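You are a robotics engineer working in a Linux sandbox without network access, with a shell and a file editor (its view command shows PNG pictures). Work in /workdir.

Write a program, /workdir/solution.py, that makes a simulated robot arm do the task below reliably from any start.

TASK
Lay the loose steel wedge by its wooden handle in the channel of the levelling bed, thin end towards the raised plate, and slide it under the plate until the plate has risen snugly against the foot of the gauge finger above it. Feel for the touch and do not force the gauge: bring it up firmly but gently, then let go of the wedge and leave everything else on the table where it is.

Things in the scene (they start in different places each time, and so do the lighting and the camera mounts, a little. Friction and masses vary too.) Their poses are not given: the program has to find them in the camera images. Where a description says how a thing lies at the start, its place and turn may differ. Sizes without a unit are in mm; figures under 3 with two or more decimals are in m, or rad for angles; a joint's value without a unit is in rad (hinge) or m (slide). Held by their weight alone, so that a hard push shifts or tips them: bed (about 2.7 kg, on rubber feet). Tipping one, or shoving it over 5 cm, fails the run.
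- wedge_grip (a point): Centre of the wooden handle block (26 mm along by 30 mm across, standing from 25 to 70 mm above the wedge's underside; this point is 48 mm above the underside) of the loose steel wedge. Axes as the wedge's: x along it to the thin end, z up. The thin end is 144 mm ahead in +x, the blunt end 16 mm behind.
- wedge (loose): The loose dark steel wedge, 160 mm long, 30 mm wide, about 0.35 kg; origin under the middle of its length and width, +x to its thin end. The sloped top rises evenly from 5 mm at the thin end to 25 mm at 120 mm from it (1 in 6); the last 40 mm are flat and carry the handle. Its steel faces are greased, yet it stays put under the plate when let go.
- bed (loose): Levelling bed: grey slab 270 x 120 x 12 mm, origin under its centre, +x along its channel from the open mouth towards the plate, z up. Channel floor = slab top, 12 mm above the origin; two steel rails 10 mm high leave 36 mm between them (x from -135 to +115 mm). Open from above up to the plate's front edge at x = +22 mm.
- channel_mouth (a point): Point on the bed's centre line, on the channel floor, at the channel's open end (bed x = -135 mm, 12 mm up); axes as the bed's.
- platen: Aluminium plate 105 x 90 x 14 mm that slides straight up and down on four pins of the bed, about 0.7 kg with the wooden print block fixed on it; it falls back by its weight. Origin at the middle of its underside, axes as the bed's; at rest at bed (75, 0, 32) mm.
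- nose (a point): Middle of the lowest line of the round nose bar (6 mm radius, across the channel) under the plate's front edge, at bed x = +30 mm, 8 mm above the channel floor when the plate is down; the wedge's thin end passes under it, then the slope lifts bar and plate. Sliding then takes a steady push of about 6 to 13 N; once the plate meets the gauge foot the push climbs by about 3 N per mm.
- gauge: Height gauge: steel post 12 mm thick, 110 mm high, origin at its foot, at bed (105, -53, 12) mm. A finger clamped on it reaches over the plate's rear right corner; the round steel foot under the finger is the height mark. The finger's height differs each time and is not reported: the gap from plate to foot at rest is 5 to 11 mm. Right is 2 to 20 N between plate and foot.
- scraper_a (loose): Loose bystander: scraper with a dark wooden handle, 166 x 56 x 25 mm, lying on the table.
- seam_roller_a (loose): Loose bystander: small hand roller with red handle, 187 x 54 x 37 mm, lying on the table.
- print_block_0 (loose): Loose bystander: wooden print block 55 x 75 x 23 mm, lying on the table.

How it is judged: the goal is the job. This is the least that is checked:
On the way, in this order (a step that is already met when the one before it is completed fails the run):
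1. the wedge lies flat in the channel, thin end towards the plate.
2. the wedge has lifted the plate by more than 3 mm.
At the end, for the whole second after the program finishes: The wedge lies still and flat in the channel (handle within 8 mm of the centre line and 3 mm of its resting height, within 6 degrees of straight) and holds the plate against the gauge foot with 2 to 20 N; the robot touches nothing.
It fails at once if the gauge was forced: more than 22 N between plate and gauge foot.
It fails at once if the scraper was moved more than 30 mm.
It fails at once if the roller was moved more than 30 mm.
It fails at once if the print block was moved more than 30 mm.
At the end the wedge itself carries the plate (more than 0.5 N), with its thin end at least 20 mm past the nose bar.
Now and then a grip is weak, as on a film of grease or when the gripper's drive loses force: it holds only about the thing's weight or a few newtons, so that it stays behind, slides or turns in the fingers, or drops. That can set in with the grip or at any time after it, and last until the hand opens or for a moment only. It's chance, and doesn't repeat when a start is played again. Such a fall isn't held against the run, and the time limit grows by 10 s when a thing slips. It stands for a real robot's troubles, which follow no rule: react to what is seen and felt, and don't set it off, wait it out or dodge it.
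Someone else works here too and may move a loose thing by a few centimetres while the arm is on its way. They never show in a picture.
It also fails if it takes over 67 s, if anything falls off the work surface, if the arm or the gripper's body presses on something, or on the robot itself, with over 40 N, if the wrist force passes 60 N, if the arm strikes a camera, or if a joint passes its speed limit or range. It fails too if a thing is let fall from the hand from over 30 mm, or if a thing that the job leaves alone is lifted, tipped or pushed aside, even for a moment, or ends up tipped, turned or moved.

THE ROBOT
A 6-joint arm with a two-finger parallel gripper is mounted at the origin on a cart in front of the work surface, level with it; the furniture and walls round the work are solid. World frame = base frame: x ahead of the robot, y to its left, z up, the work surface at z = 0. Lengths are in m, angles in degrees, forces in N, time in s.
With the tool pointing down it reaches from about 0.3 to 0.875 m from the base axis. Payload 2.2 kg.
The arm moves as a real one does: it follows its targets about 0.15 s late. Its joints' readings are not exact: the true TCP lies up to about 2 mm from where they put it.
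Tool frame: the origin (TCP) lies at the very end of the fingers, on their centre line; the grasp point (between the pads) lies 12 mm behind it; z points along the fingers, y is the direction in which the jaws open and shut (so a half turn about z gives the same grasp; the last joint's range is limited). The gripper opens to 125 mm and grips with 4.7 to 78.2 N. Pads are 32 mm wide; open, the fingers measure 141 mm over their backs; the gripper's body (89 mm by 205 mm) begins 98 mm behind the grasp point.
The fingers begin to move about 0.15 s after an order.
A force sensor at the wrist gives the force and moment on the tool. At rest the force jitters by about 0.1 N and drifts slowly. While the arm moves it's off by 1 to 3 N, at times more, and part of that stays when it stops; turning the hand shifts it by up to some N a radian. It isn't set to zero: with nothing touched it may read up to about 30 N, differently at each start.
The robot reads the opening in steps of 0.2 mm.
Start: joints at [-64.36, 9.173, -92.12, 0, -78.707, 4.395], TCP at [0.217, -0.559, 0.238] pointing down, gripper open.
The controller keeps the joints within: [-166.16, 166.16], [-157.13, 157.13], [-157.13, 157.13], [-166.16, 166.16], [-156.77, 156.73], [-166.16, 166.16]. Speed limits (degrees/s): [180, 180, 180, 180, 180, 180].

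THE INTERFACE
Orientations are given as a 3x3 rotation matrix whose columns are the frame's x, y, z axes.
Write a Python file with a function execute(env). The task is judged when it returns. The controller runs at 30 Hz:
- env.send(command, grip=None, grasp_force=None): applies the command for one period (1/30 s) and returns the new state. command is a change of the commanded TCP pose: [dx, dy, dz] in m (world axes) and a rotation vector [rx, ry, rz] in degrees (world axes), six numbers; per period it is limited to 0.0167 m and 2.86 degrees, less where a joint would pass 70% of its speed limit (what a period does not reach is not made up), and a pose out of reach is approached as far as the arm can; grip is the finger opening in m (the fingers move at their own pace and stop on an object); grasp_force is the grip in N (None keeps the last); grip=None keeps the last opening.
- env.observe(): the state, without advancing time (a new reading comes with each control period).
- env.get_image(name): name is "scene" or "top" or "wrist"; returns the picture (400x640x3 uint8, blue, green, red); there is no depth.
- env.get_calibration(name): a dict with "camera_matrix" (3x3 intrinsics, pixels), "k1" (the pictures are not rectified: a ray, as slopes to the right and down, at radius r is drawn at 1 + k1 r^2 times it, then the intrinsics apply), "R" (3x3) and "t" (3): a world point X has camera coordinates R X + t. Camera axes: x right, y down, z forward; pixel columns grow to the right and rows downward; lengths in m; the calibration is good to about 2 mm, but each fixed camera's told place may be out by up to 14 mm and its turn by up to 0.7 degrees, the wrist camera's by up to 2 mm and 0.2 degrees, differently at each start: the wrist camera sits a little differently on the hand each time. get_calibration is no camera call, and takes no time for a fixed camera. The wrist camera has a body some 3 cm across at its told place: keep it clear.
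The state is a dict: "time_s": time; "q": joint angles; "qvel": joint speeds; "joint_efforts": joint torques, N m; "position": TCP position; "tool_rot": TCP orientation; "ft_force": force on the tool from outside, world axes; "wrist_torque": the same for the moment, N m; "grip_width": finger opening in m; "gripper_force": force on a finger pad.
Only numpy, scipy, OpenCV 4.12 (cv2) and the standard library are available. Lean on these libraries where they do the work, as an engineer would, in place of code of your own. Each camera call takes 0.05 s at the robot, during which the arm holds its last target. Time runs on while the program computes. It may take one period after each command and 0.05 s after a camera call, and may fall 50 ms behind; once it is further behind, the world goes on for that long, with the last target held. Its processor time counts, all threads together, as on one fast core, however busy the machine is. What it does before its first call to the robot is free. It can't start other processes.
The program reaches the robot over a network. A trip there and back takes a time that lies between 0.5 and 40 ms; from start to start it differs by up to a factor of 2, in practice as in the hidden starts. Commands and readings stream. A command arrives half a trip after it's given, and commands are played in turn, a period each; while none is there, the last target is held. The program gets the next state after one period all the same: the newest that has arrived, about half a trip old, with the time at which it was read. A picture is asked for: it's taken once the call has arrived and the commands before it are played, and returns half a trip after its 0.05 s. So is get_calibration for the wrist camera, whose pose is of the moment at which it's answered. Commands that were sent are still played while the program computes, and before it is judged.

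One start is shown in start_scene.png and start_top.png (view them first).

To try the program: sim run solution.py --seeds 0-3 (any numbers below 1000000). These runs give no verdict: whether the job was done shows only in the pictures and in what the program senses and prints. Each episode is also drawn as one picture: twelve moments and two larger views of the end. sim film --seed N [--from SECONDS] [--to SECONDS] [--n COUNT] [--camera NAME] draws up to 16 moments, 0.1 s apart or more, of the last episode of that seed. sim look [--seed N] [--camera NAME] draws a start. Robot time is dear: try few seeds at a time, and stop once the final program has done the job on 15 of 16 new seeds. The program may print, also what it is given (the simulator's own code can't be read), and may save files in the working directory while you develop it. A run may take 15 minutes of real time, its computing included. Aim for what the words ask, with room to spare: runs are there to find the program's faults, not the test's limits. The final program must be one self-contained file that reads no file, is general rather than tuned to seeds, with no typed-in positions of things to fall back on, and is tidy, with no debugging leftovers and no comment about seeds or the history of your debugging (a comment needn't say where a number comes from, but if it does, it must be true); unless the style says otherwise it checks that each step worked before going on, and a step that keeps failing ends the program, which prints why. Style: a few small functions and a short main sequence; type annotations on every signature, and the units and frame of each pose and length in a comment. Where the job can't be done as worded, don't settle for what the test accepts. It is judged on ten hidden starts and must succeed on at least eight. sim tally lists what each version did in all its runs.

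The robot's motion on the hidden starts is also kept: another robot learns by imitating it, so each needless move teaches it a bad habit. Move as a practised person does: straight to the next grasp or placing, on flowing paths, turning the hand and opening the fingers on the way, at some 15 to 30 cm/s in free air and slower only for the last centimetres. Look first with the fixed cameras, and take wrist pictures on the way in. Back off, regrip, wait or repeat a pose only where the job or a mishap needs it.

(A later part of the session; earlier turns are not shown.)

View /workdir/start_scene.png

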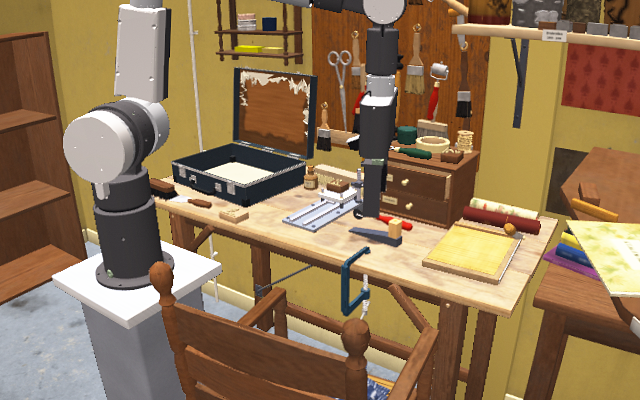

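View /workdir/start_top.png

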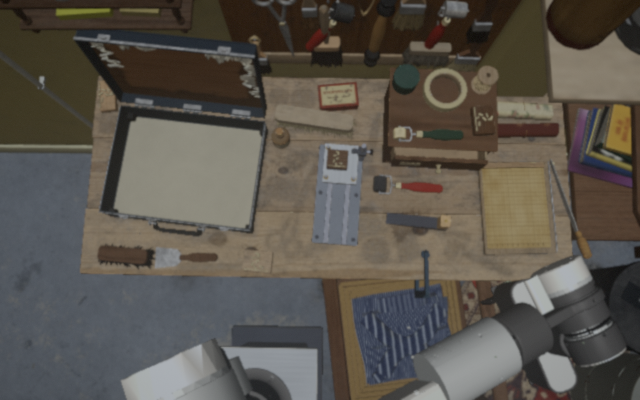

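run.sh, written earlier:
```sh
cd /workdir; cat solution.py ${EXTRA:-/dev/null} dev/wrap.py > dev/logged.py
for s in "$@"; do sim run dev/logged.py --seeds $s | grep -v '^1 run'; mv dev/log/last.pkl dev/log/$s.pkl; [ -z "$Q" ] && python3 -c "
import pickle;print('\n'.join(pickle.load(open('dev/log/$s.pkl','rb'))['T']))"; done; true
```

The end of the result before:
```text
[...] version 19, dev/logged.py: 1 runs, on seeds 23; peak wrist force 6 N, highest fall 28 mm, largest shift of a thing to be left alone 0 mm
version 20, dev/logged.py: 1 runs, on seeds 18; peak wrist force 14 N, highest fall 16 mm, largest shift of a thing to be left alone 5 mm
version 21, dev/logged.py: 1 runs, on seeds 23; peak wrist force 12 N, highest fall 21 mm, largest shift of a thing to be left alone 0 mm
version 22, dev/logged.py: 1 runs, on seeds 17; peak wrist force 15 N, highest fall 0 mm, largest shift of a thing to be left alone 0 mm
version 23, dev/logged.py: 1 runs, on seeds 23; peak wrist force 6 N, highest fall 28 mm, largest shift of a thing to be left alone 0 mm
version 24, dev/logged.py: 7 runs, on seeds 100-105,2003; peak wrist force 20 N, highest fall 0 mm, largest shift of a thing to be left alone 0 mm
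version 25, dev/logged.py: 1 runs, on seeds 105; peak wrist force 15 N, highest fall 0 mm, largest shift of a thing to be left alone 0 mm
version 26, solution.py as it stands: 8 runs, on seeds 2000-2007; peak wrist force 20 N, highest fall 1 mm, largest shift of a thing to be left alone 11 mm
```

```bash
cd /workdir && sim tally --help 2>&1 | head -20; ls; grep -l "seed 200" /tmp/bash_jobs.*/*/stdout | head; for f in $(grep -l "seed 2002" /tmp/bash_jobs.*/*/stdout); do cat $f; done | head -60
```

```bash
cd /workdir && cat dev/wrap.py; cat dev/show.py; cat dev/plot.py
```

```text
usage: sim tally [-h] [program]

positional arguments:
  program

options:
  -h, --help  show this help message and exit
dev
pics
solution.py
start_scene.png
start_top.png
```

```text

import pickle as _p, time as _t, traceback as _tb, os as _os
_exec=execute; _LOG={'S':[],'I':[],'C':[]}
class _Env:
    def __init__(s,e): s.e=e
    def __getattr__(s,n): return getattr(s.e,n)
    def send(s,c,**k):
        r=s.e.send(c,**k); _LOG['S'].append((np.array(c),k,r)); return r
    def get_image(s,n):
        im=s.e.get_image(n); _LOG['I'].append((n,s.e.observe()['time_s'],im)); return im
def _f(x):
    if isinstance(x,np.ndarray) and x.shape==(4,4): return '(%.1f %.1f %.1f | %.1f %.1f %.1f)'%(*x[:3,3]*1e3,*Rotation.from_matrix(x[:3,:3]).as_euler('ZYX',degrees=True))
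    if isinstance(x,tuple): return ' '.join(_f(y) for y in x)
    if isinstance(x,(float,np.ndarray)): return str(np.round(x,4))
    return str(x)
def _raw(x):
    if isinstance(x,View): return dict(image=x.image,calibration=x.calibration,camera=x.camera,covers=list(x.covers))
    if isinstance(x,tuple): return tuple(_raw(y) for y in x)
    if isinstance(x,np.ndarray): return x.copy()
    if isinstance(x,(float,int,type(None))): return x
    return getattr(x,'__name__',None)
def execute(env):
    depth=[0]
    def w(n):
        f=globals()[n]
        def g(*a,**k):
            t=_t.process_time();t0=env.observe()['time_s']; vis=n in('track','fit','find_wedge','find_bed','find_fallen','slippage'); depth[0]+=vis
            try: r=f(*a,**k)
            finally: depth[0]-=vis
            if n=='slide' and r: f_=np.array(a[3]); print('idle %.1f lift %.1f target %.1f past %.1f'%(*[np.median(f_[(f_[:,0]>lo)&(f_[:,0]<hi),1]) for lo,hi in(IDLE,LIFTING)],snug_push(a[3]),f_[-1,0]*1e3),reaction(*a[:3]).round(2),_f(a[0].hold.wedge),_f(inv(a[1])@a[0].wedge))
            t1=env.observe()['time_s']
            _LOG['C'].append((n,t0,t1,_raw(a),_raw(r)))
            if not depth[0]:
                sup=[round(c[4][1],2) for c in _LOG['C'][-4:] if c[0]=='fit' and c[3][0]['image'] is a[n=='slippage'].image and (n!='track' or c[3][1]==a[1].__name__)] if n in('track','slippage','find_fallen') else ''
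                _LOG.setdefault('T',[]).append('%.2f %s %s %s %s'%(t1,n,_f(r),sup,'%.0fms'%((_t.process_time()-t)*1e3) if vis else ''))
            return r
        globals()[n]=g
    for n in 'track fit find_wedge find_bed reach grasp carry lower slide slippage find_fallen find_again detour regrip'.split():
        if n in globals(): w(n)
    try: _exec(_Env(env))
    except Exception: print(_tb.format_exc()[-600:])
    finally: _p.dump(_LOG,open('/workdir/dev/log/last.pkl','wb'))
import pickle,sys;sys.path.insert(0,'.')
import solution
from solution import *
I=[]
for a in sys.argv[1:]:
  f,*T=a.split(':');L=pickle.load(open(f'dev/log/{f}.pkl','rb'))
  for t in T:
    n,t,raw=min(L['I'],key=lambda i:abs(i[1]-float(t)));im=cv2.resize(raw,None,fx=2,fy=2,interpolation=cv2.INTER_CUBIC)
    for c in L['C']:
      if c[0] in('track','find_fallen') and c[3][0]['image'] is raw and c[4] is not None:
        v=View(**c[3][0]);o=getattr(solution,c[3][1]) if c[0]=='track' else wedge_outline
        for u in v.project(o(v,c[4]).points): cv2.circle(im,tuple(((u+.5)*2).astype(int)),1,(0,0,255),-1)
    im=im[130:630,160:1120].copy();cv2.putText(im,f'{f} {t}',(5,20),0,.7,(0,255,0),2);I.append(im)
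if len(I)%2:I.append(I[0]*0)
cv2.imwrite('dev/b.png',np.vstack([np.hstack(I[i:i+2]) for i in range(0,len(I),2)]))
import sys,pickle;sys.path.insert(0,'.')
from solution import *
def panel(t,Y,name,W,H,marks):
    im=np.full((H,W,3),255,np.uint8);Y=np.array(Y).reshape(len(t),-1);lo,hi=Y.min(),Y.max();hi+=1e-6
    X=lambda x:45+(x-t[0])/(t[-1]-t[0])*(W-50);Z=lambda y:H-14-(y-lo)/(hi-lo)*(H-24)
    st=min([s*10.**k for k in range(-4,4) for s in(1,2,5)],key=lambda s:abs(np.log(s*7/(hi-lo))))
    for y in np.arange(np.ceil(lo/st)*st,hi,st): cv2.line(im,(45,int(Z(y))),(W,int(Z(y))),(220,)*3);cv2.putText(im,'%.3g'%round(y,5),(0,int(Z(y))+4),0,.4,(0,0,0))
    for x in range(int(t[0])+1,int(t[-1])+1): cv2.line(im,(int(X(x)),0),(int(X(x)),H),(220,)*3);cv2.putText(im,str(x),(int(X(x)),H-2),0,.4,(0,0,0))
    for x in marks: cv2.line(im,(int(X(x)),0),(int(X(x)),H),(200,0,200))
    for y,c in zip(Y.T,[(0,0,255),(0,150,0),(255,0,0)]): cv2.polylines(im,[np.c_[X(t),Z(y)].astype(np.int32)],False,c,1,cv2.LINE_AA)
    cv2.putText(im,name,(60,14),0,.5,(0,0,0));return im
cols=[]
for arg in sys.argv[1:]:
    seed,*r=arg.split(':');L=pickle.load(open(f'dev/log/{seed}.pkl','rb'))
    if r==['s']: r=[[c[1] for c in L['C'] if c[0]=='lower'][0],99]
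    S=[s[2] for s in L['S'] if not r or float(r[0])<s[2]['time_s']<float(r[1])];g=lambda k:np.array([s[k] for s in S]);t=g('time_s')
    bed=[c[4] for c in L['C'] if c[0]=='find_bed' or c[0]=='track' and c[3][1]=='bed_outline' and c[4] is not None][-1];R=bed[:3,:3]
    m=[c[2] for c in L['C'] if c[0] in('reach','grasp','carry','lower','slide')];W=1900//len(sys.argv[1:])
    P=apply(inv(bed),g('position'))*1e3;F=g('ft_force')@R;M=g('wrist_torque')@R;k=min(22,len(t)-1)
    M=M+np.cross((-g('tool_rot')[:,:,2]*.25)@R+(-.04,0,.042),F)
    E=Rotation.from_matrix(R.T@g('tool_rot')@(R.T@S[k]['tool_rot']).T).as_rotvec(degrees=True)
    cols.append(np.vstack([panel(t,F-np.median(F[:k],0),arg+' F',W,400,m),panel(t,M-np.median(M[:k],0),'M',W,260,m),panel(t,P[:,0],'x',W,130,m),panel(t,np.clip(P[:,1:]-np.median(P[-len(P)//2:,1:],0),-5,5),'y z %s'%np.median(P[-len(P)//2:,1:],0).round(1),W,150,m),panel(t,np.clip(E,-2,2),'rot',W,130,m),panel(t,np.clip(g('grip_width')*1e3,22,34),'w',W,100,m),panel(t,g('gripper_force'),'gf',W,80,m)]))
cv2.imwrite('dev/a.png',np.hstack(cols))
```

```bash
cd /workdir && ls pics | tail -40; ls /tmp/bash_jobs.*/ | tail -5; grep -l "2002" /tmp/bash_jobs.*/*/stdout; bash dev/run.sh 2002
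```

```text
film_27_14.png
film_28_23.png
film_29_25.png
film_2_0.png
film_30_44.png
film_31_23.png
film_32_18.png
film_33_21.png
film_34_23.png
film_35_18.png
film_36_23.png
film_37_17.png
film_38_23.png
film_39_100.png
film_40_101.png
film_41_102.png
film_42_103.png
film_43_104.png
film_44_105.png
film_45_105.png
film_53_2000.png
film_53_2001.png
film_53_2002.png
film_53_2003.png
film_53_2004.png
film_53_2005.png
film_53_2006.png
film_53_2007.png
film_54_2003.png
look_1.png
look_2.png
look_3.png
look_4.png
look_5.png
look_6.png
look_7.png
look_8.png
look_9.png
part_0_7.png
part_1_2002.png
6976cfe317a8
/tmp/bash_jobs.1000/6976cfe317a8/stdout
seed 2002: ran (28.58 s, 1.22 s of it while the program computed)
  peaks (forces smoothed over 0.04 s; joint_speed as a share of its limit): {'wrist_N': 16.2, 'joint_speed': 0.54}
  printed:
    Mishap: the wedge slipped in the fingers.
    Mishap: the wedge may not lie flat on the channel floor.
    idle 1.5 lift 6.6 target 14.1 past 59.6 [-15.06  -0.09   7.96  -0.07  -0.17   0.02] (0.4 -0.1 -41.6 | -90.0 0.0 0.0) (-54.4 -1.2 12.1 | 0.2 -0.1 -0.0)
    Done: the plate is snug, with the thin end 60 mm past the nose bar.
seed 2002 drawn, picture: /workdir/pics/film_55_2002.png
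0.12 find_wedge (581.7 -341.8 0.0 | 137.2 0.0 0.0)  87ms
0.17 find_bed (579.8 -143.1 0.0 | -8.2 0.0 0.0)  77ms
0.23 track (576.5 -357.9 0.0 | 136.8 0.0 0.0) [0.9] 16ms
2.63 track (577.3 -357.8 0.0 | 137.6 0.0 0.0) [1.0] 13ms
3.29 track (577.2 -359.0 0.0 | 136.9 0.0 0.0) [0.98] 12ms
3.72 track (578.9 -359.5 0.0 | 137.1 0.0 0.0) [1.0] 12ms
4.38 reach (578.9 -359.5 0.0 | 137.1 0.0 0.0)  
4.81 track (579.2 -360.6 0.0 | 136.9 0.0 0.0) [1.0] 13ms
4.81 fit (578.2 -359.7 1.6 | 136.9 0.7 0.0) 1.0  10ms
4.81 grasp None  
5.40 slippage 0.0144 [0.6] 14ms
6.77 lower 0.0046 [ 0.7551  6.7223 -3.2285  1.0854  0.94    0.0885]  
8.47 find_fallen (567.4 -348.2 0.0 | 137.3 0.0 0.0) [0.5, 0.6, 0.52] 652ms
8.47 track (577.3 -159.8 0.0 | -8.9 0.0 0.0) [0.0, 1.0] 25ms
8.47 find_again (567.4 -348.2 0.0 | 137.3 0.0 0.0) (577.3 -159.8 0.0 | -8.9 0.0 0.0)  
8.53 track (567.6 -348.3 0.0 | 137.3 0.0 0.0) [0.98] 11ms
8.98 track (567.2 -347.9 0.0 | 137.3 0.0 0.0) [1.0] 11ms
9.32 track (566.9 -348.2 0.0 | 137.2 0.0 0.0) [1.0] 12ms
9.98 reach (566.9 -348.2 0.0 | 137.2 0.0 0.0)  
10.41 track (566.2 -348.7 0.0 | 137.0 0.0 0.0) [0.98] 11ms
10.41 fit (565.1 -347.6 3.2 | 137.0 1.5 0.0) 1.0  10ms
10.41 grasp None  
11.00 slippage 0.0029 [1.0] 14ms
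11.00 track (576.9 -160.4 0.0 | -8.9 0.0 0.0) [1.0] 14ms
11.00 detour [-0.0198  0.0031 -0.      0.      0.      0.    ]  
11.80 slippage 0.0005 [0.98] 13ms
11.80 track (577.0 -160.4 0.0 | -9.4 0.0 0.0) [1.0] 11ms
12.56 slippage 0.0035 [1.0] 13ms
12.56 track (575.7 -160.9 0.0 | -8.9 0.0 0.0) [0.91] 13ms
13.32 slippage 0.0011 [1.0] 12ms
13.32 track (574.8 -160.5 0.0 | -8.9 0.0 0.0) [0.94] 14ms
13.32 carry (574.8 -160.5 0.0 | -8.9 0.0 0.0)  
14.04 slippage 0.0015 [0.98] 12ms
14.04 track (574.7 -160.1 0.0 | -8.7 0.0 0.0) [0.91] 12ms
14.51 lower 0.0049 [-0.9621  5.8876 -3.5465  0.0212 -0.6994 -0.0236]  
16.16 find_fallen (439.9 -139.1 12.0 | -8.9 0.0 0.0) [0.7, 1.0, 1.0] 630ms
16.16 track (574.7 -160.3 0.0 | -8.8 0.0 0.0) [0.92] 9ms
16.16 find_again (439.9 -139.4 12.0 | -8.8 0.0 0.0) (574.7 -160.3 0.0 | -8.8 0.0 0.0)  
16.22 track (440.0 -139.1 12.0 | -8.9 0.0 0.0) [1.0] 11ms
17.41 track (439.9 -141.0 12.0 | -8.6 0.0 0.0) [0.86, 0.86] 38ms
18.07 track (441.0 -141.9 12.0 | -8.6 0.0 0.0) [0.87, 0.87] 38ms
18.73 reach (441.0 -141.9 12.0 | -8.6 0.0 0.0)  
19.27 track (440.8 -141.6 12.0 | -8.6 0.0 0.0) [0.89] 13ms
19.69 track (441.6 -141.8 12.0 | -8.6 0.0 0.0) [0.88] 11ms
19.69 fit (441.6 -141.7 12.1 | -8.6 0.0 0.2) 0.8971  11ms
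19.69 grasp None  
25.93 slide True  
27.28 track (521.0 -153.4 12.0 | -8.5 0.0 0.0) [0.91] 12ms
```

```bash
cd /workdir && sim tally | tail -3; python3 dev/plot.py 2002:3:16; python3 dev/show.py 2002:4.8:5.4:10.4:11:12.56:14.04
```

View /workdir/dev/a.png

View /workdir/dev/b.png

View /workdir/pics/film_53_2002.png

```text
version 24, dev/logged.py: 8 runs, on seeds 100-105,2002-2003; peak wrist force 20 N, highest fall 0 mm, largest shift of a thing to be left alone 0 mm
version 25, dev/logged.py: 1 runs, on seeds 105; peak wrist force 15 N, highest fall 0 mm, largest shift of a thing to be left alone 0 mm
version 26, solution.py as it stands: 8 runs, on seeds 2000-2007; peak wrist force 20 N, highest fall 1 mm, largest shift of a thing to be left alone 11 mm
```

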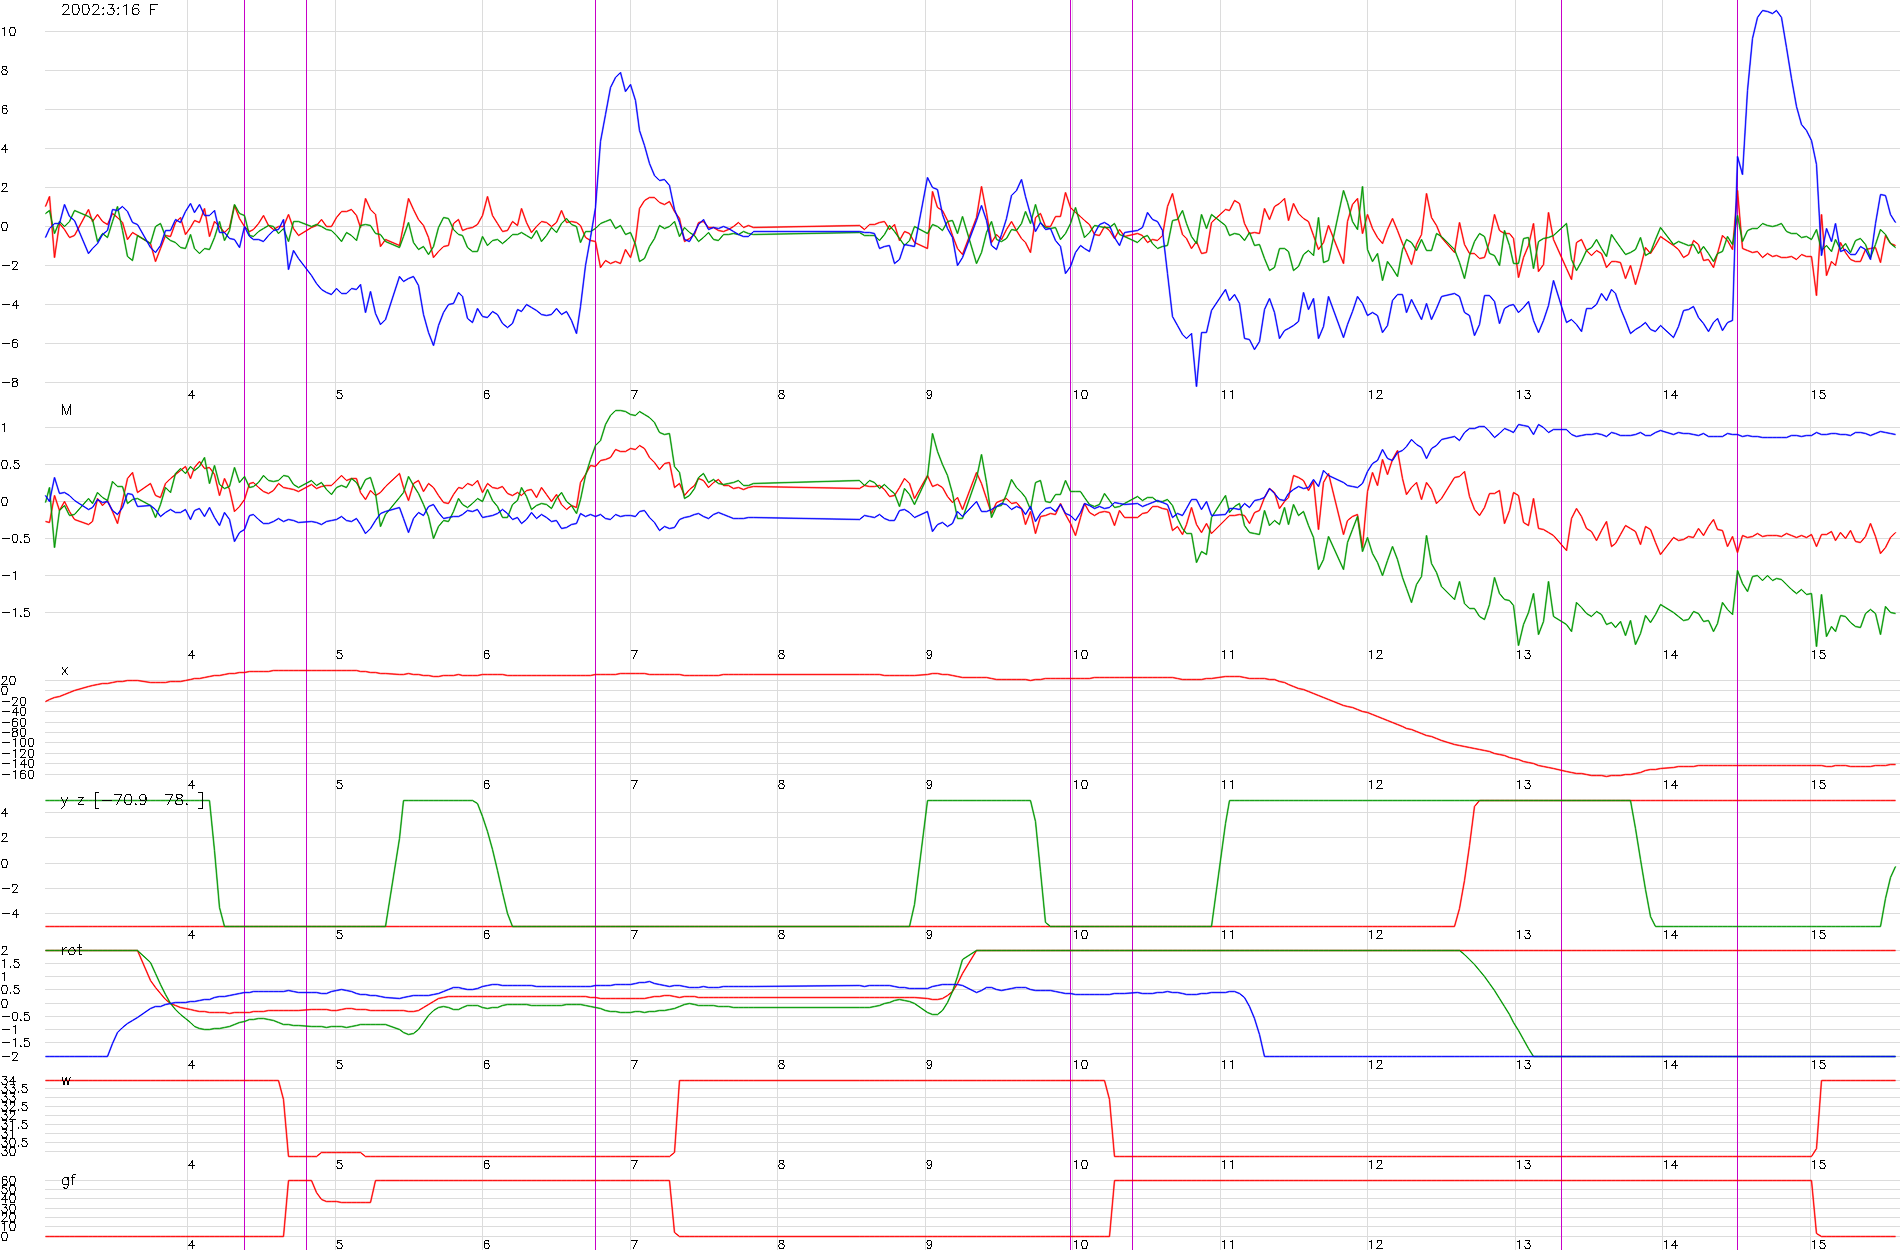

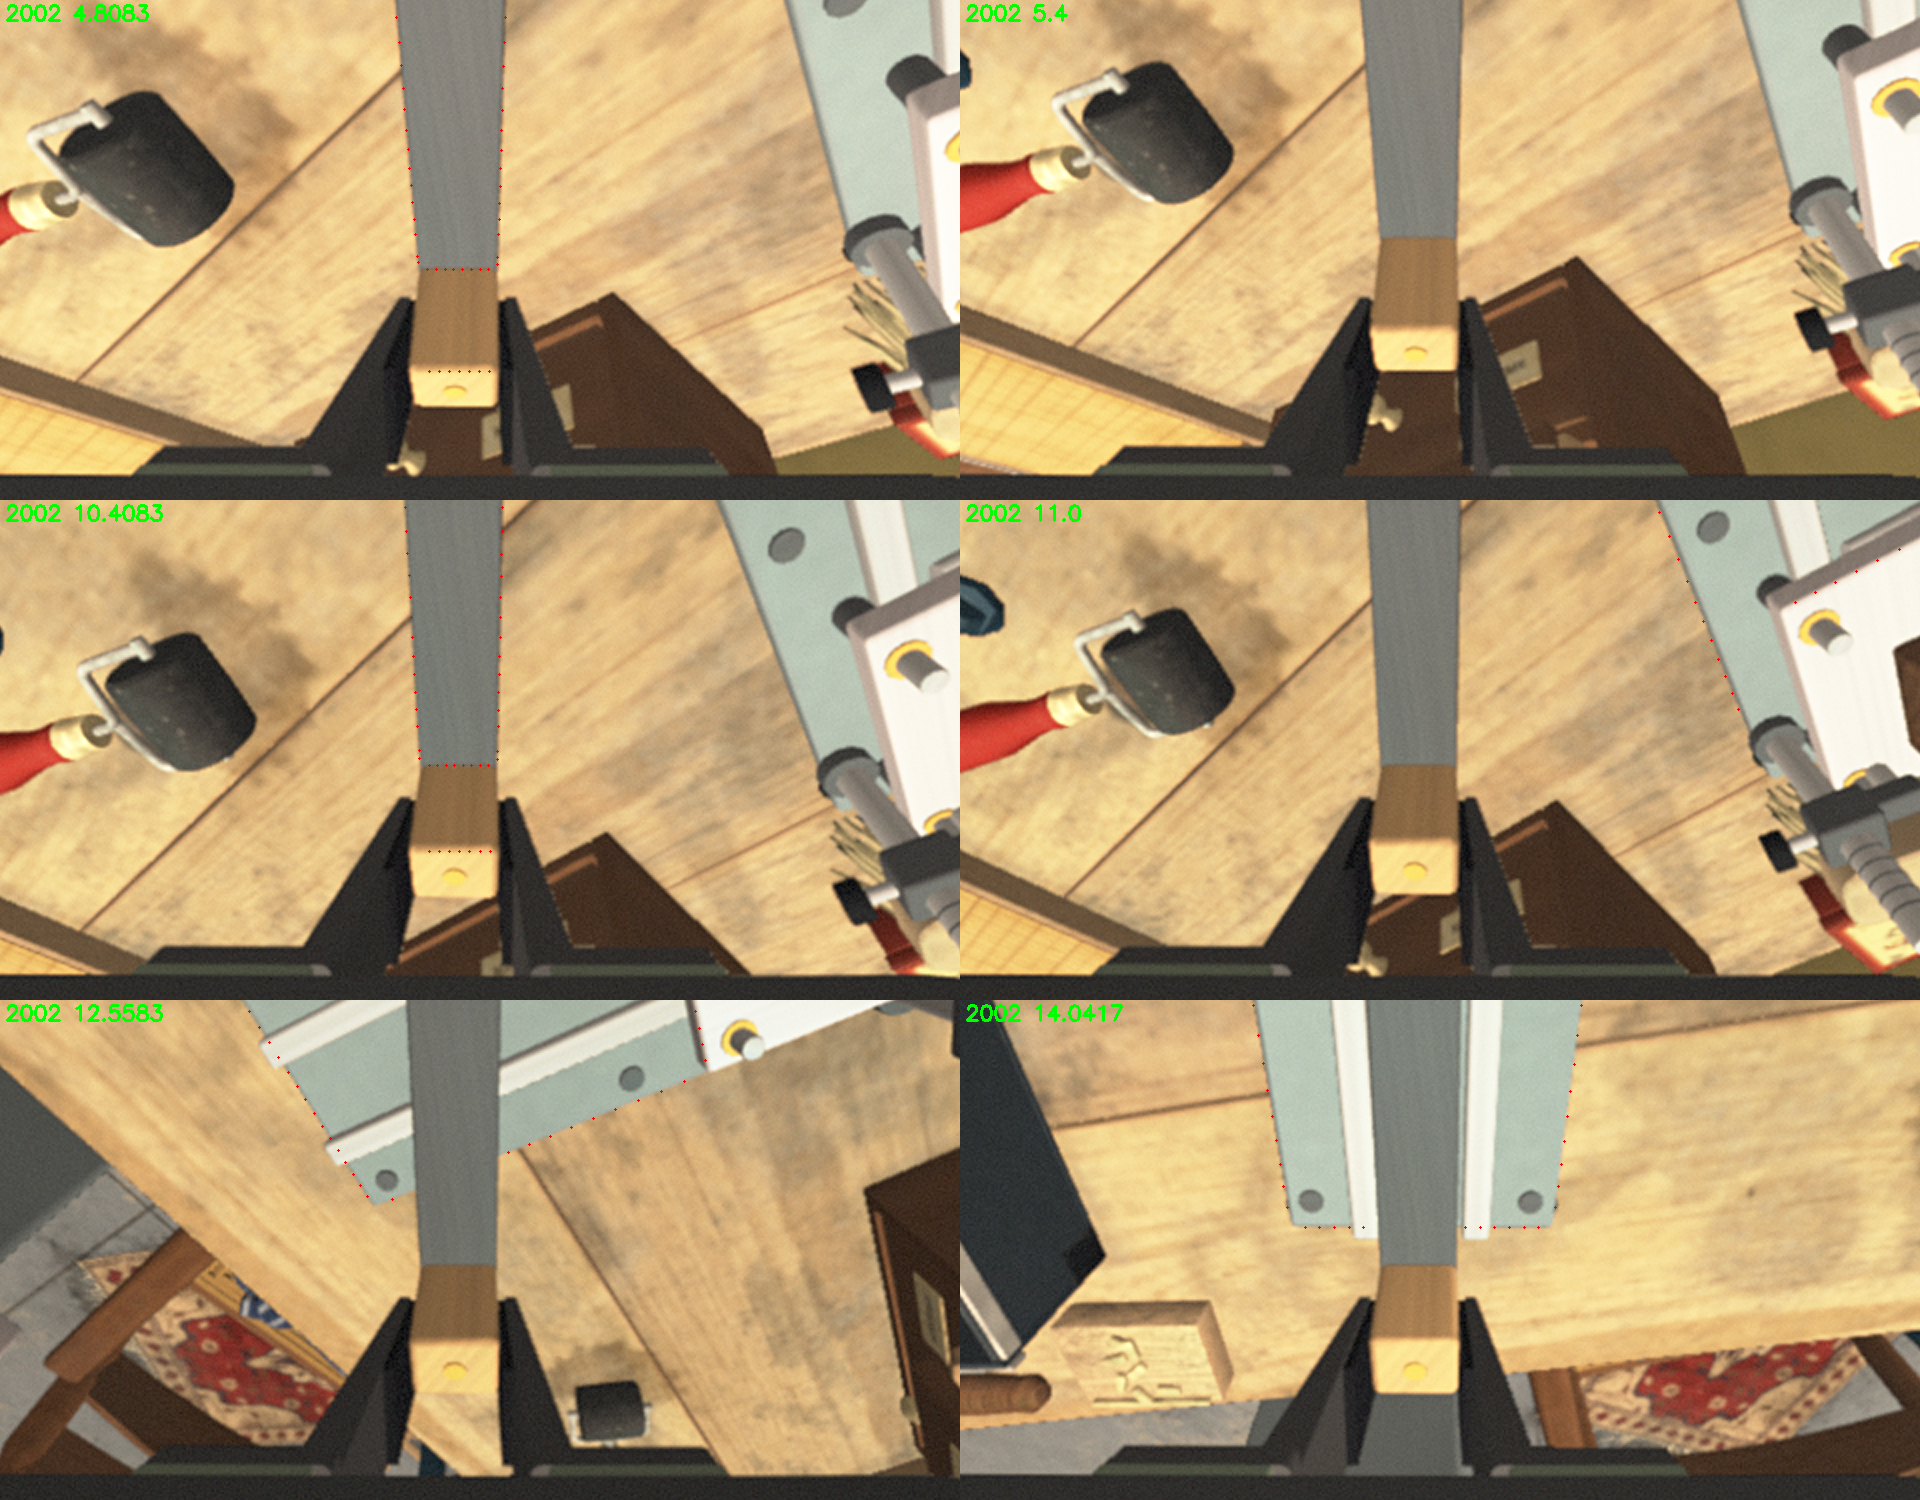

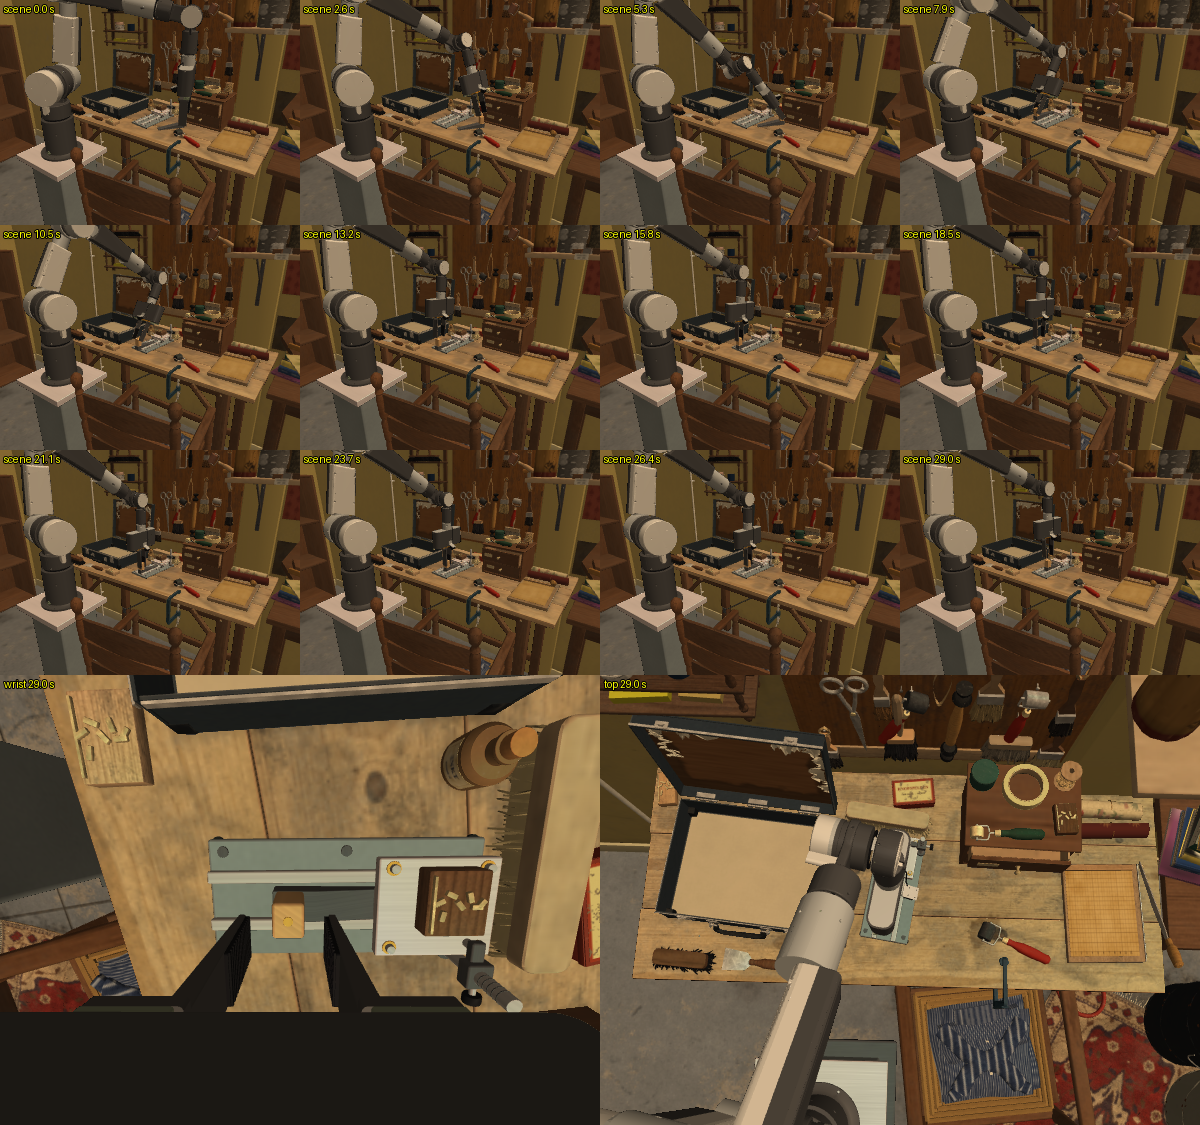

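```bash
cd /workdir && for s in 2000 2001 2002 2003 2004 2005 2006 2007; do sim film --seed $s --camera top --n 2; done; python3 -c "
import cv2,glob
for f in sorted(glob.glob('pics/part_*')): print(f,cv2.imread(f).shape)"
```

```text
picture: /workdir/pics/part_2_2000.png
picture: /workdir/pics/part_3_2001.png
picture: /workdir/pics/part_4_2002.png
picture: /workdir/pics/part_5_2003.png
picture: /workdir/pics/part_6_2004.png
picture: /workdir/pics/part_7_2005.png
picture: /workdir/pics/part_8_2006.png
picture: /workdir/pics/part_9_2007.png
pics/part_0_7.png (900, 1200, 3)
pics/part_1_2002.png (900, 1200, 3)
pics/part_2_2000.png (450, 1200, 3)
pics/part_3_2001.png (450, 1200, 3)
pics/part_4_2002.png (450, 1200, 3)
pics/part_5_2003.png (450, 1200, 3)
pics/part_6_2004.png (450, 1200, 3)
pics/part_7_2005.png (450, 1200, 3)
pics/part_8_2006.png (450, 1200, 3)
pics/part_9_2007.png (450, 1200, 3)
```

```bash
cd /workdir && python3 -c "
import cv2,glob,numpy as np
I=[]
for s in (2000,2001,2004,2005,2006,2007):
  im=cv2.imread(glob.glob(f'pics/part_*_{s}.png')[0]);a,b=im[:,:600],im[:,600:]
  I.append(np.hstack([a,b,cv2.absdiff(a,b)*2])[80:340])
cv2.imwrite('dev/b.png',np.vstack(I))"
```

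View /workdir/dev/b.png

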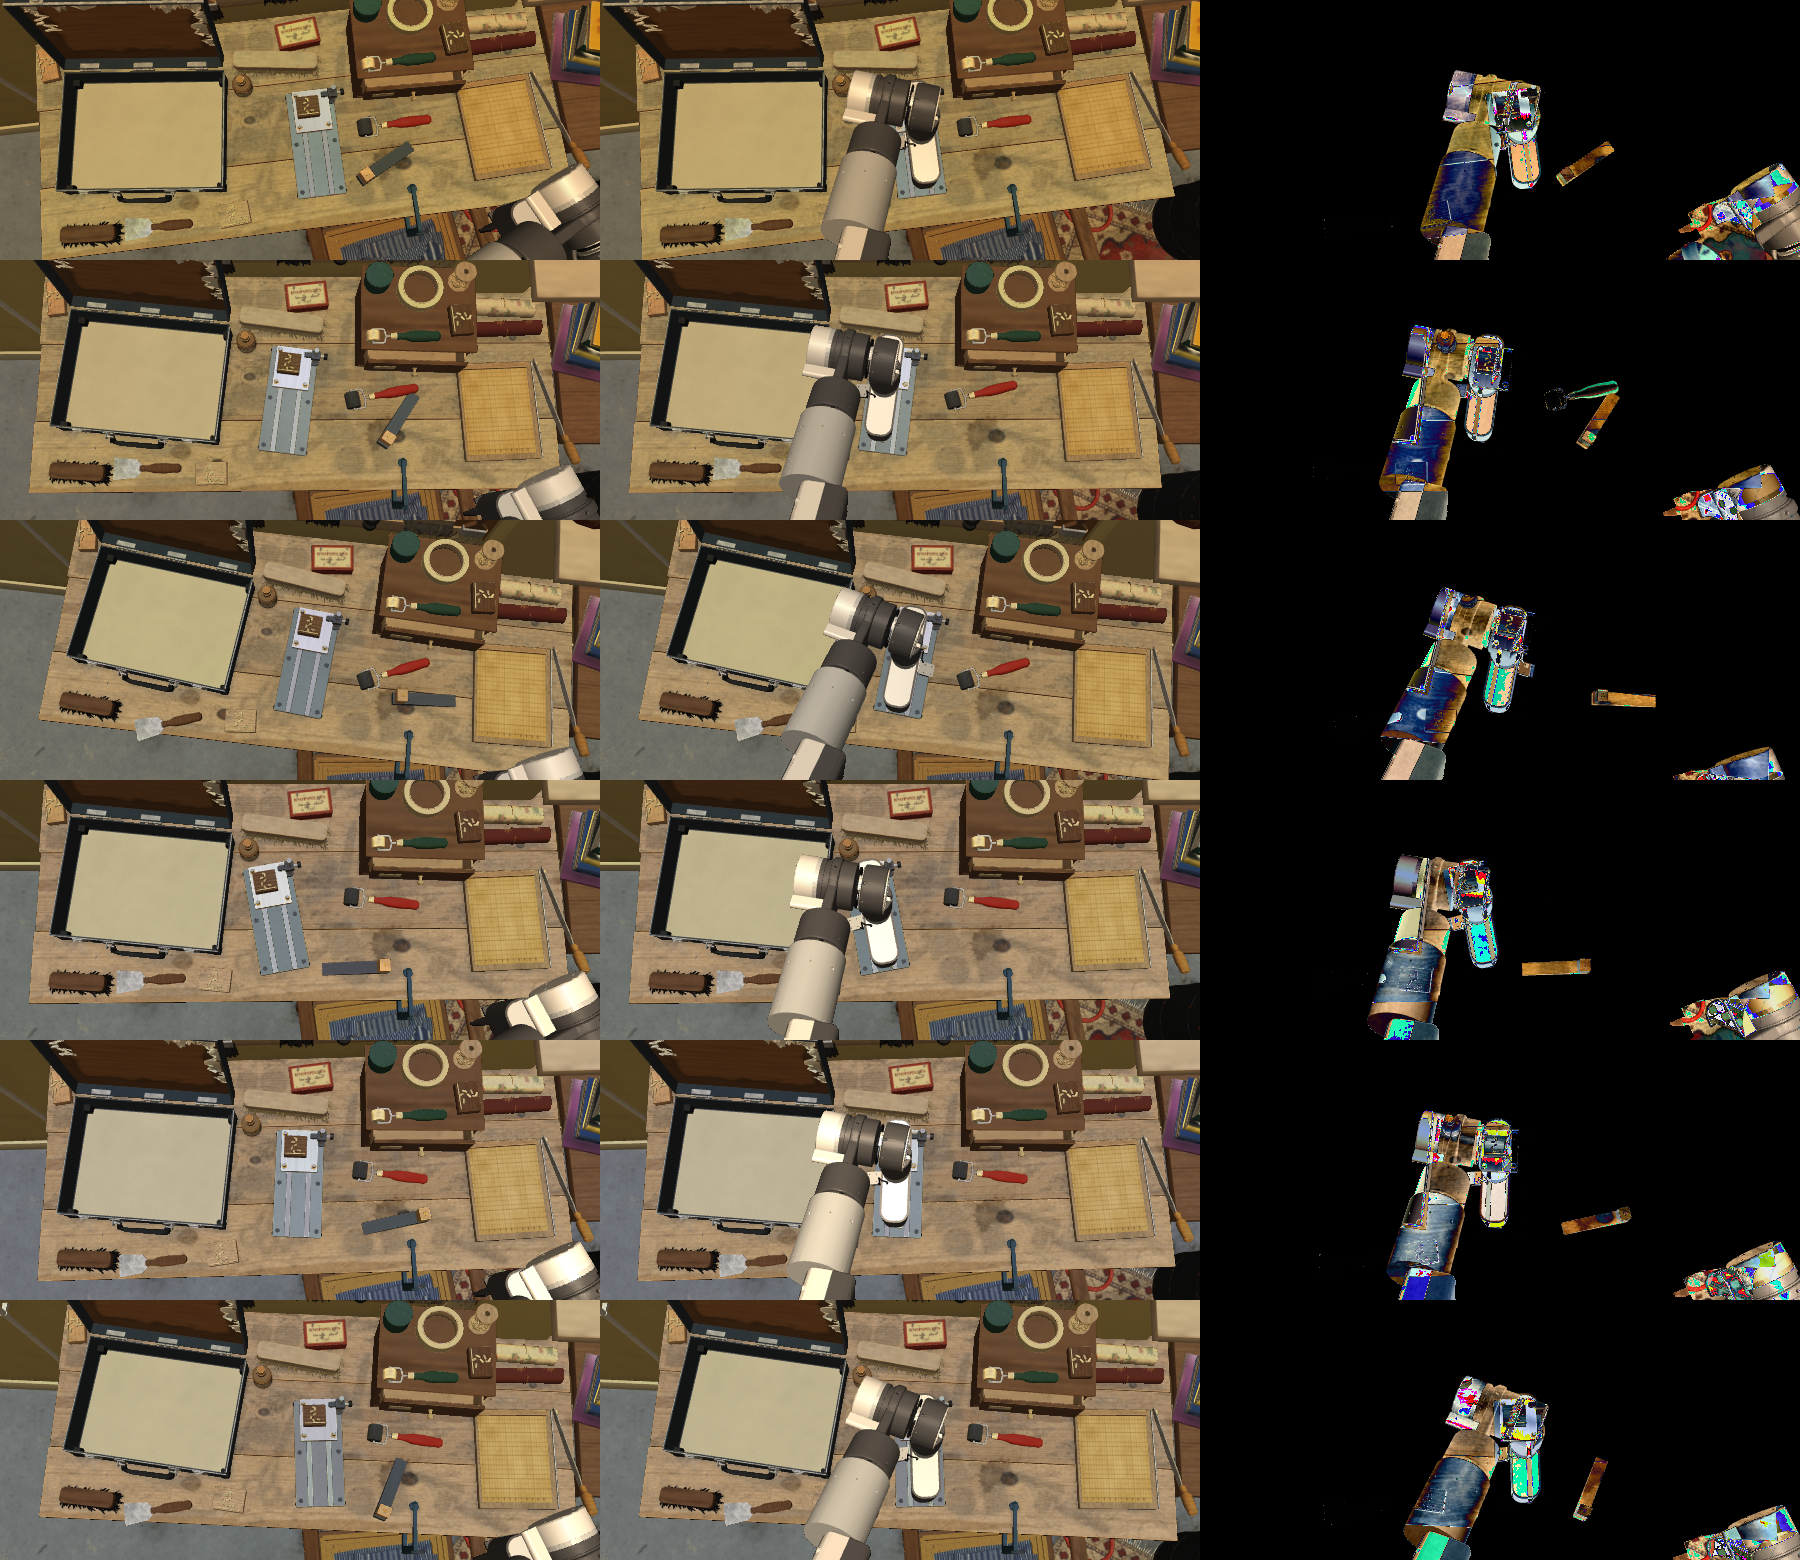

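```bash
cd /workdir && bash dev/run.sh 2001; sim tally | tail -3; python3 dev/plot.py 2001:1.5:6
```

```text
seed 2001: ran (17.29 s, 0.12 s of it while the program computed)
  peaks (forces smoothed over 0.04 s; joint_speed as a share of its limit): {'wrist_N': 15.71, 'joint_speed': 0.38}
  printed:
    idle 2.0 lift 7.0 target 14.3 past 79.4 [-1.482e+01 -2.600e-01  7.410e+00 -1.000e-02 -2.100e-01 -2.000e-02] (2.2 2.0 -42.3 | 90.2 -0.0 0.0) (-34.6 1.1 12.1 | -0.3 -0.0 -0.0)
    Done: the plate is snug, with the thin end 79 mm past the nose bar.
seed 2001 drawn, picture: /workdir/pics/film_56_2001.png
0.11 find_wedge (455.5 -383.2 0.0 | -34.4 0.0 0.0)  94ms
0.18 find_bed (558.9 -143.0 0.0 | -7.0 0.0 0.0)  80ms
0.24 track (452.6 -394.2 0.0 | -34.9 0.0 0.0) [1.0] 14ms
1.17 track (455.9 -394.3 0.0 | -35.1 0.0 0.0) [0.99] 12ms
1.83 track (457.8 -393.6 0.0 | -35.5 0.0 0.0) [1.0] 14ms
2.50 reach (457.8 -393.6 0.0 | -35.5 0.0 0.0)  
2.92 track (458.6 -396.8 -0.0 | -35.3 0.0 0.0) [0.96] 14ms
2.92 fit (458.7 -396.8 -0.1 | -35.3 0.0 0.2) 0.9571  9ms
2.92 grasp None  
3.52 slippage 0.0004 [0.96] 11ms
3.52 track None [0.0, 0.0] 11ms
3.52 detour [-0.0198  0.0025 -0.      0.      0.      0.    ]  
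4.12 slippage 0.0002 [0.96] 11ms
4.12 track None [0.0, 0.0] 11ms
4.88 slippage 0.0002 [0.96] 12ms
4.88 track (560.2 -153.0 0.0 | -7.6 0.0 0.0) [0.95] 13ms
4.88 carry (560.2 -153.0 0.0 | -7.6 0.0 0.0)  
5.60 slippage 0.0003 [0.96] 12ms
5.60 track (560.0 -156.3 0.0 | -7.9 0.0 0.0) [0.98] 11ms
6.47 lower -0.0001 [ -1.5703 -12.4327   2.2988   0.2347   0.38     0.3067]  
14.60 slide True  
15.99 track (525.2 -150.4 12.0 | -7.7 0.0 0.0) [1.0] 12ms
version 24, dev/logged.py: 9 runs, on seeds 100-105,2001-2003; peak wrist force 20 N, highest fall 0 mm, largest shift of a thing to be left alone 11 mm
version 25, dev/logged.py: 1 runs, on seeds 105; peak wrist force 15 N, highest fall 0 mm, largest shift of a thing to be left alone 0 mm
version 26, solution.py as it stands: 8 runs, on seeds 2000-2007; peak wrist force 20 N, highest fall 1 mm, largest shift of a thing to be left alone 11 mm
```

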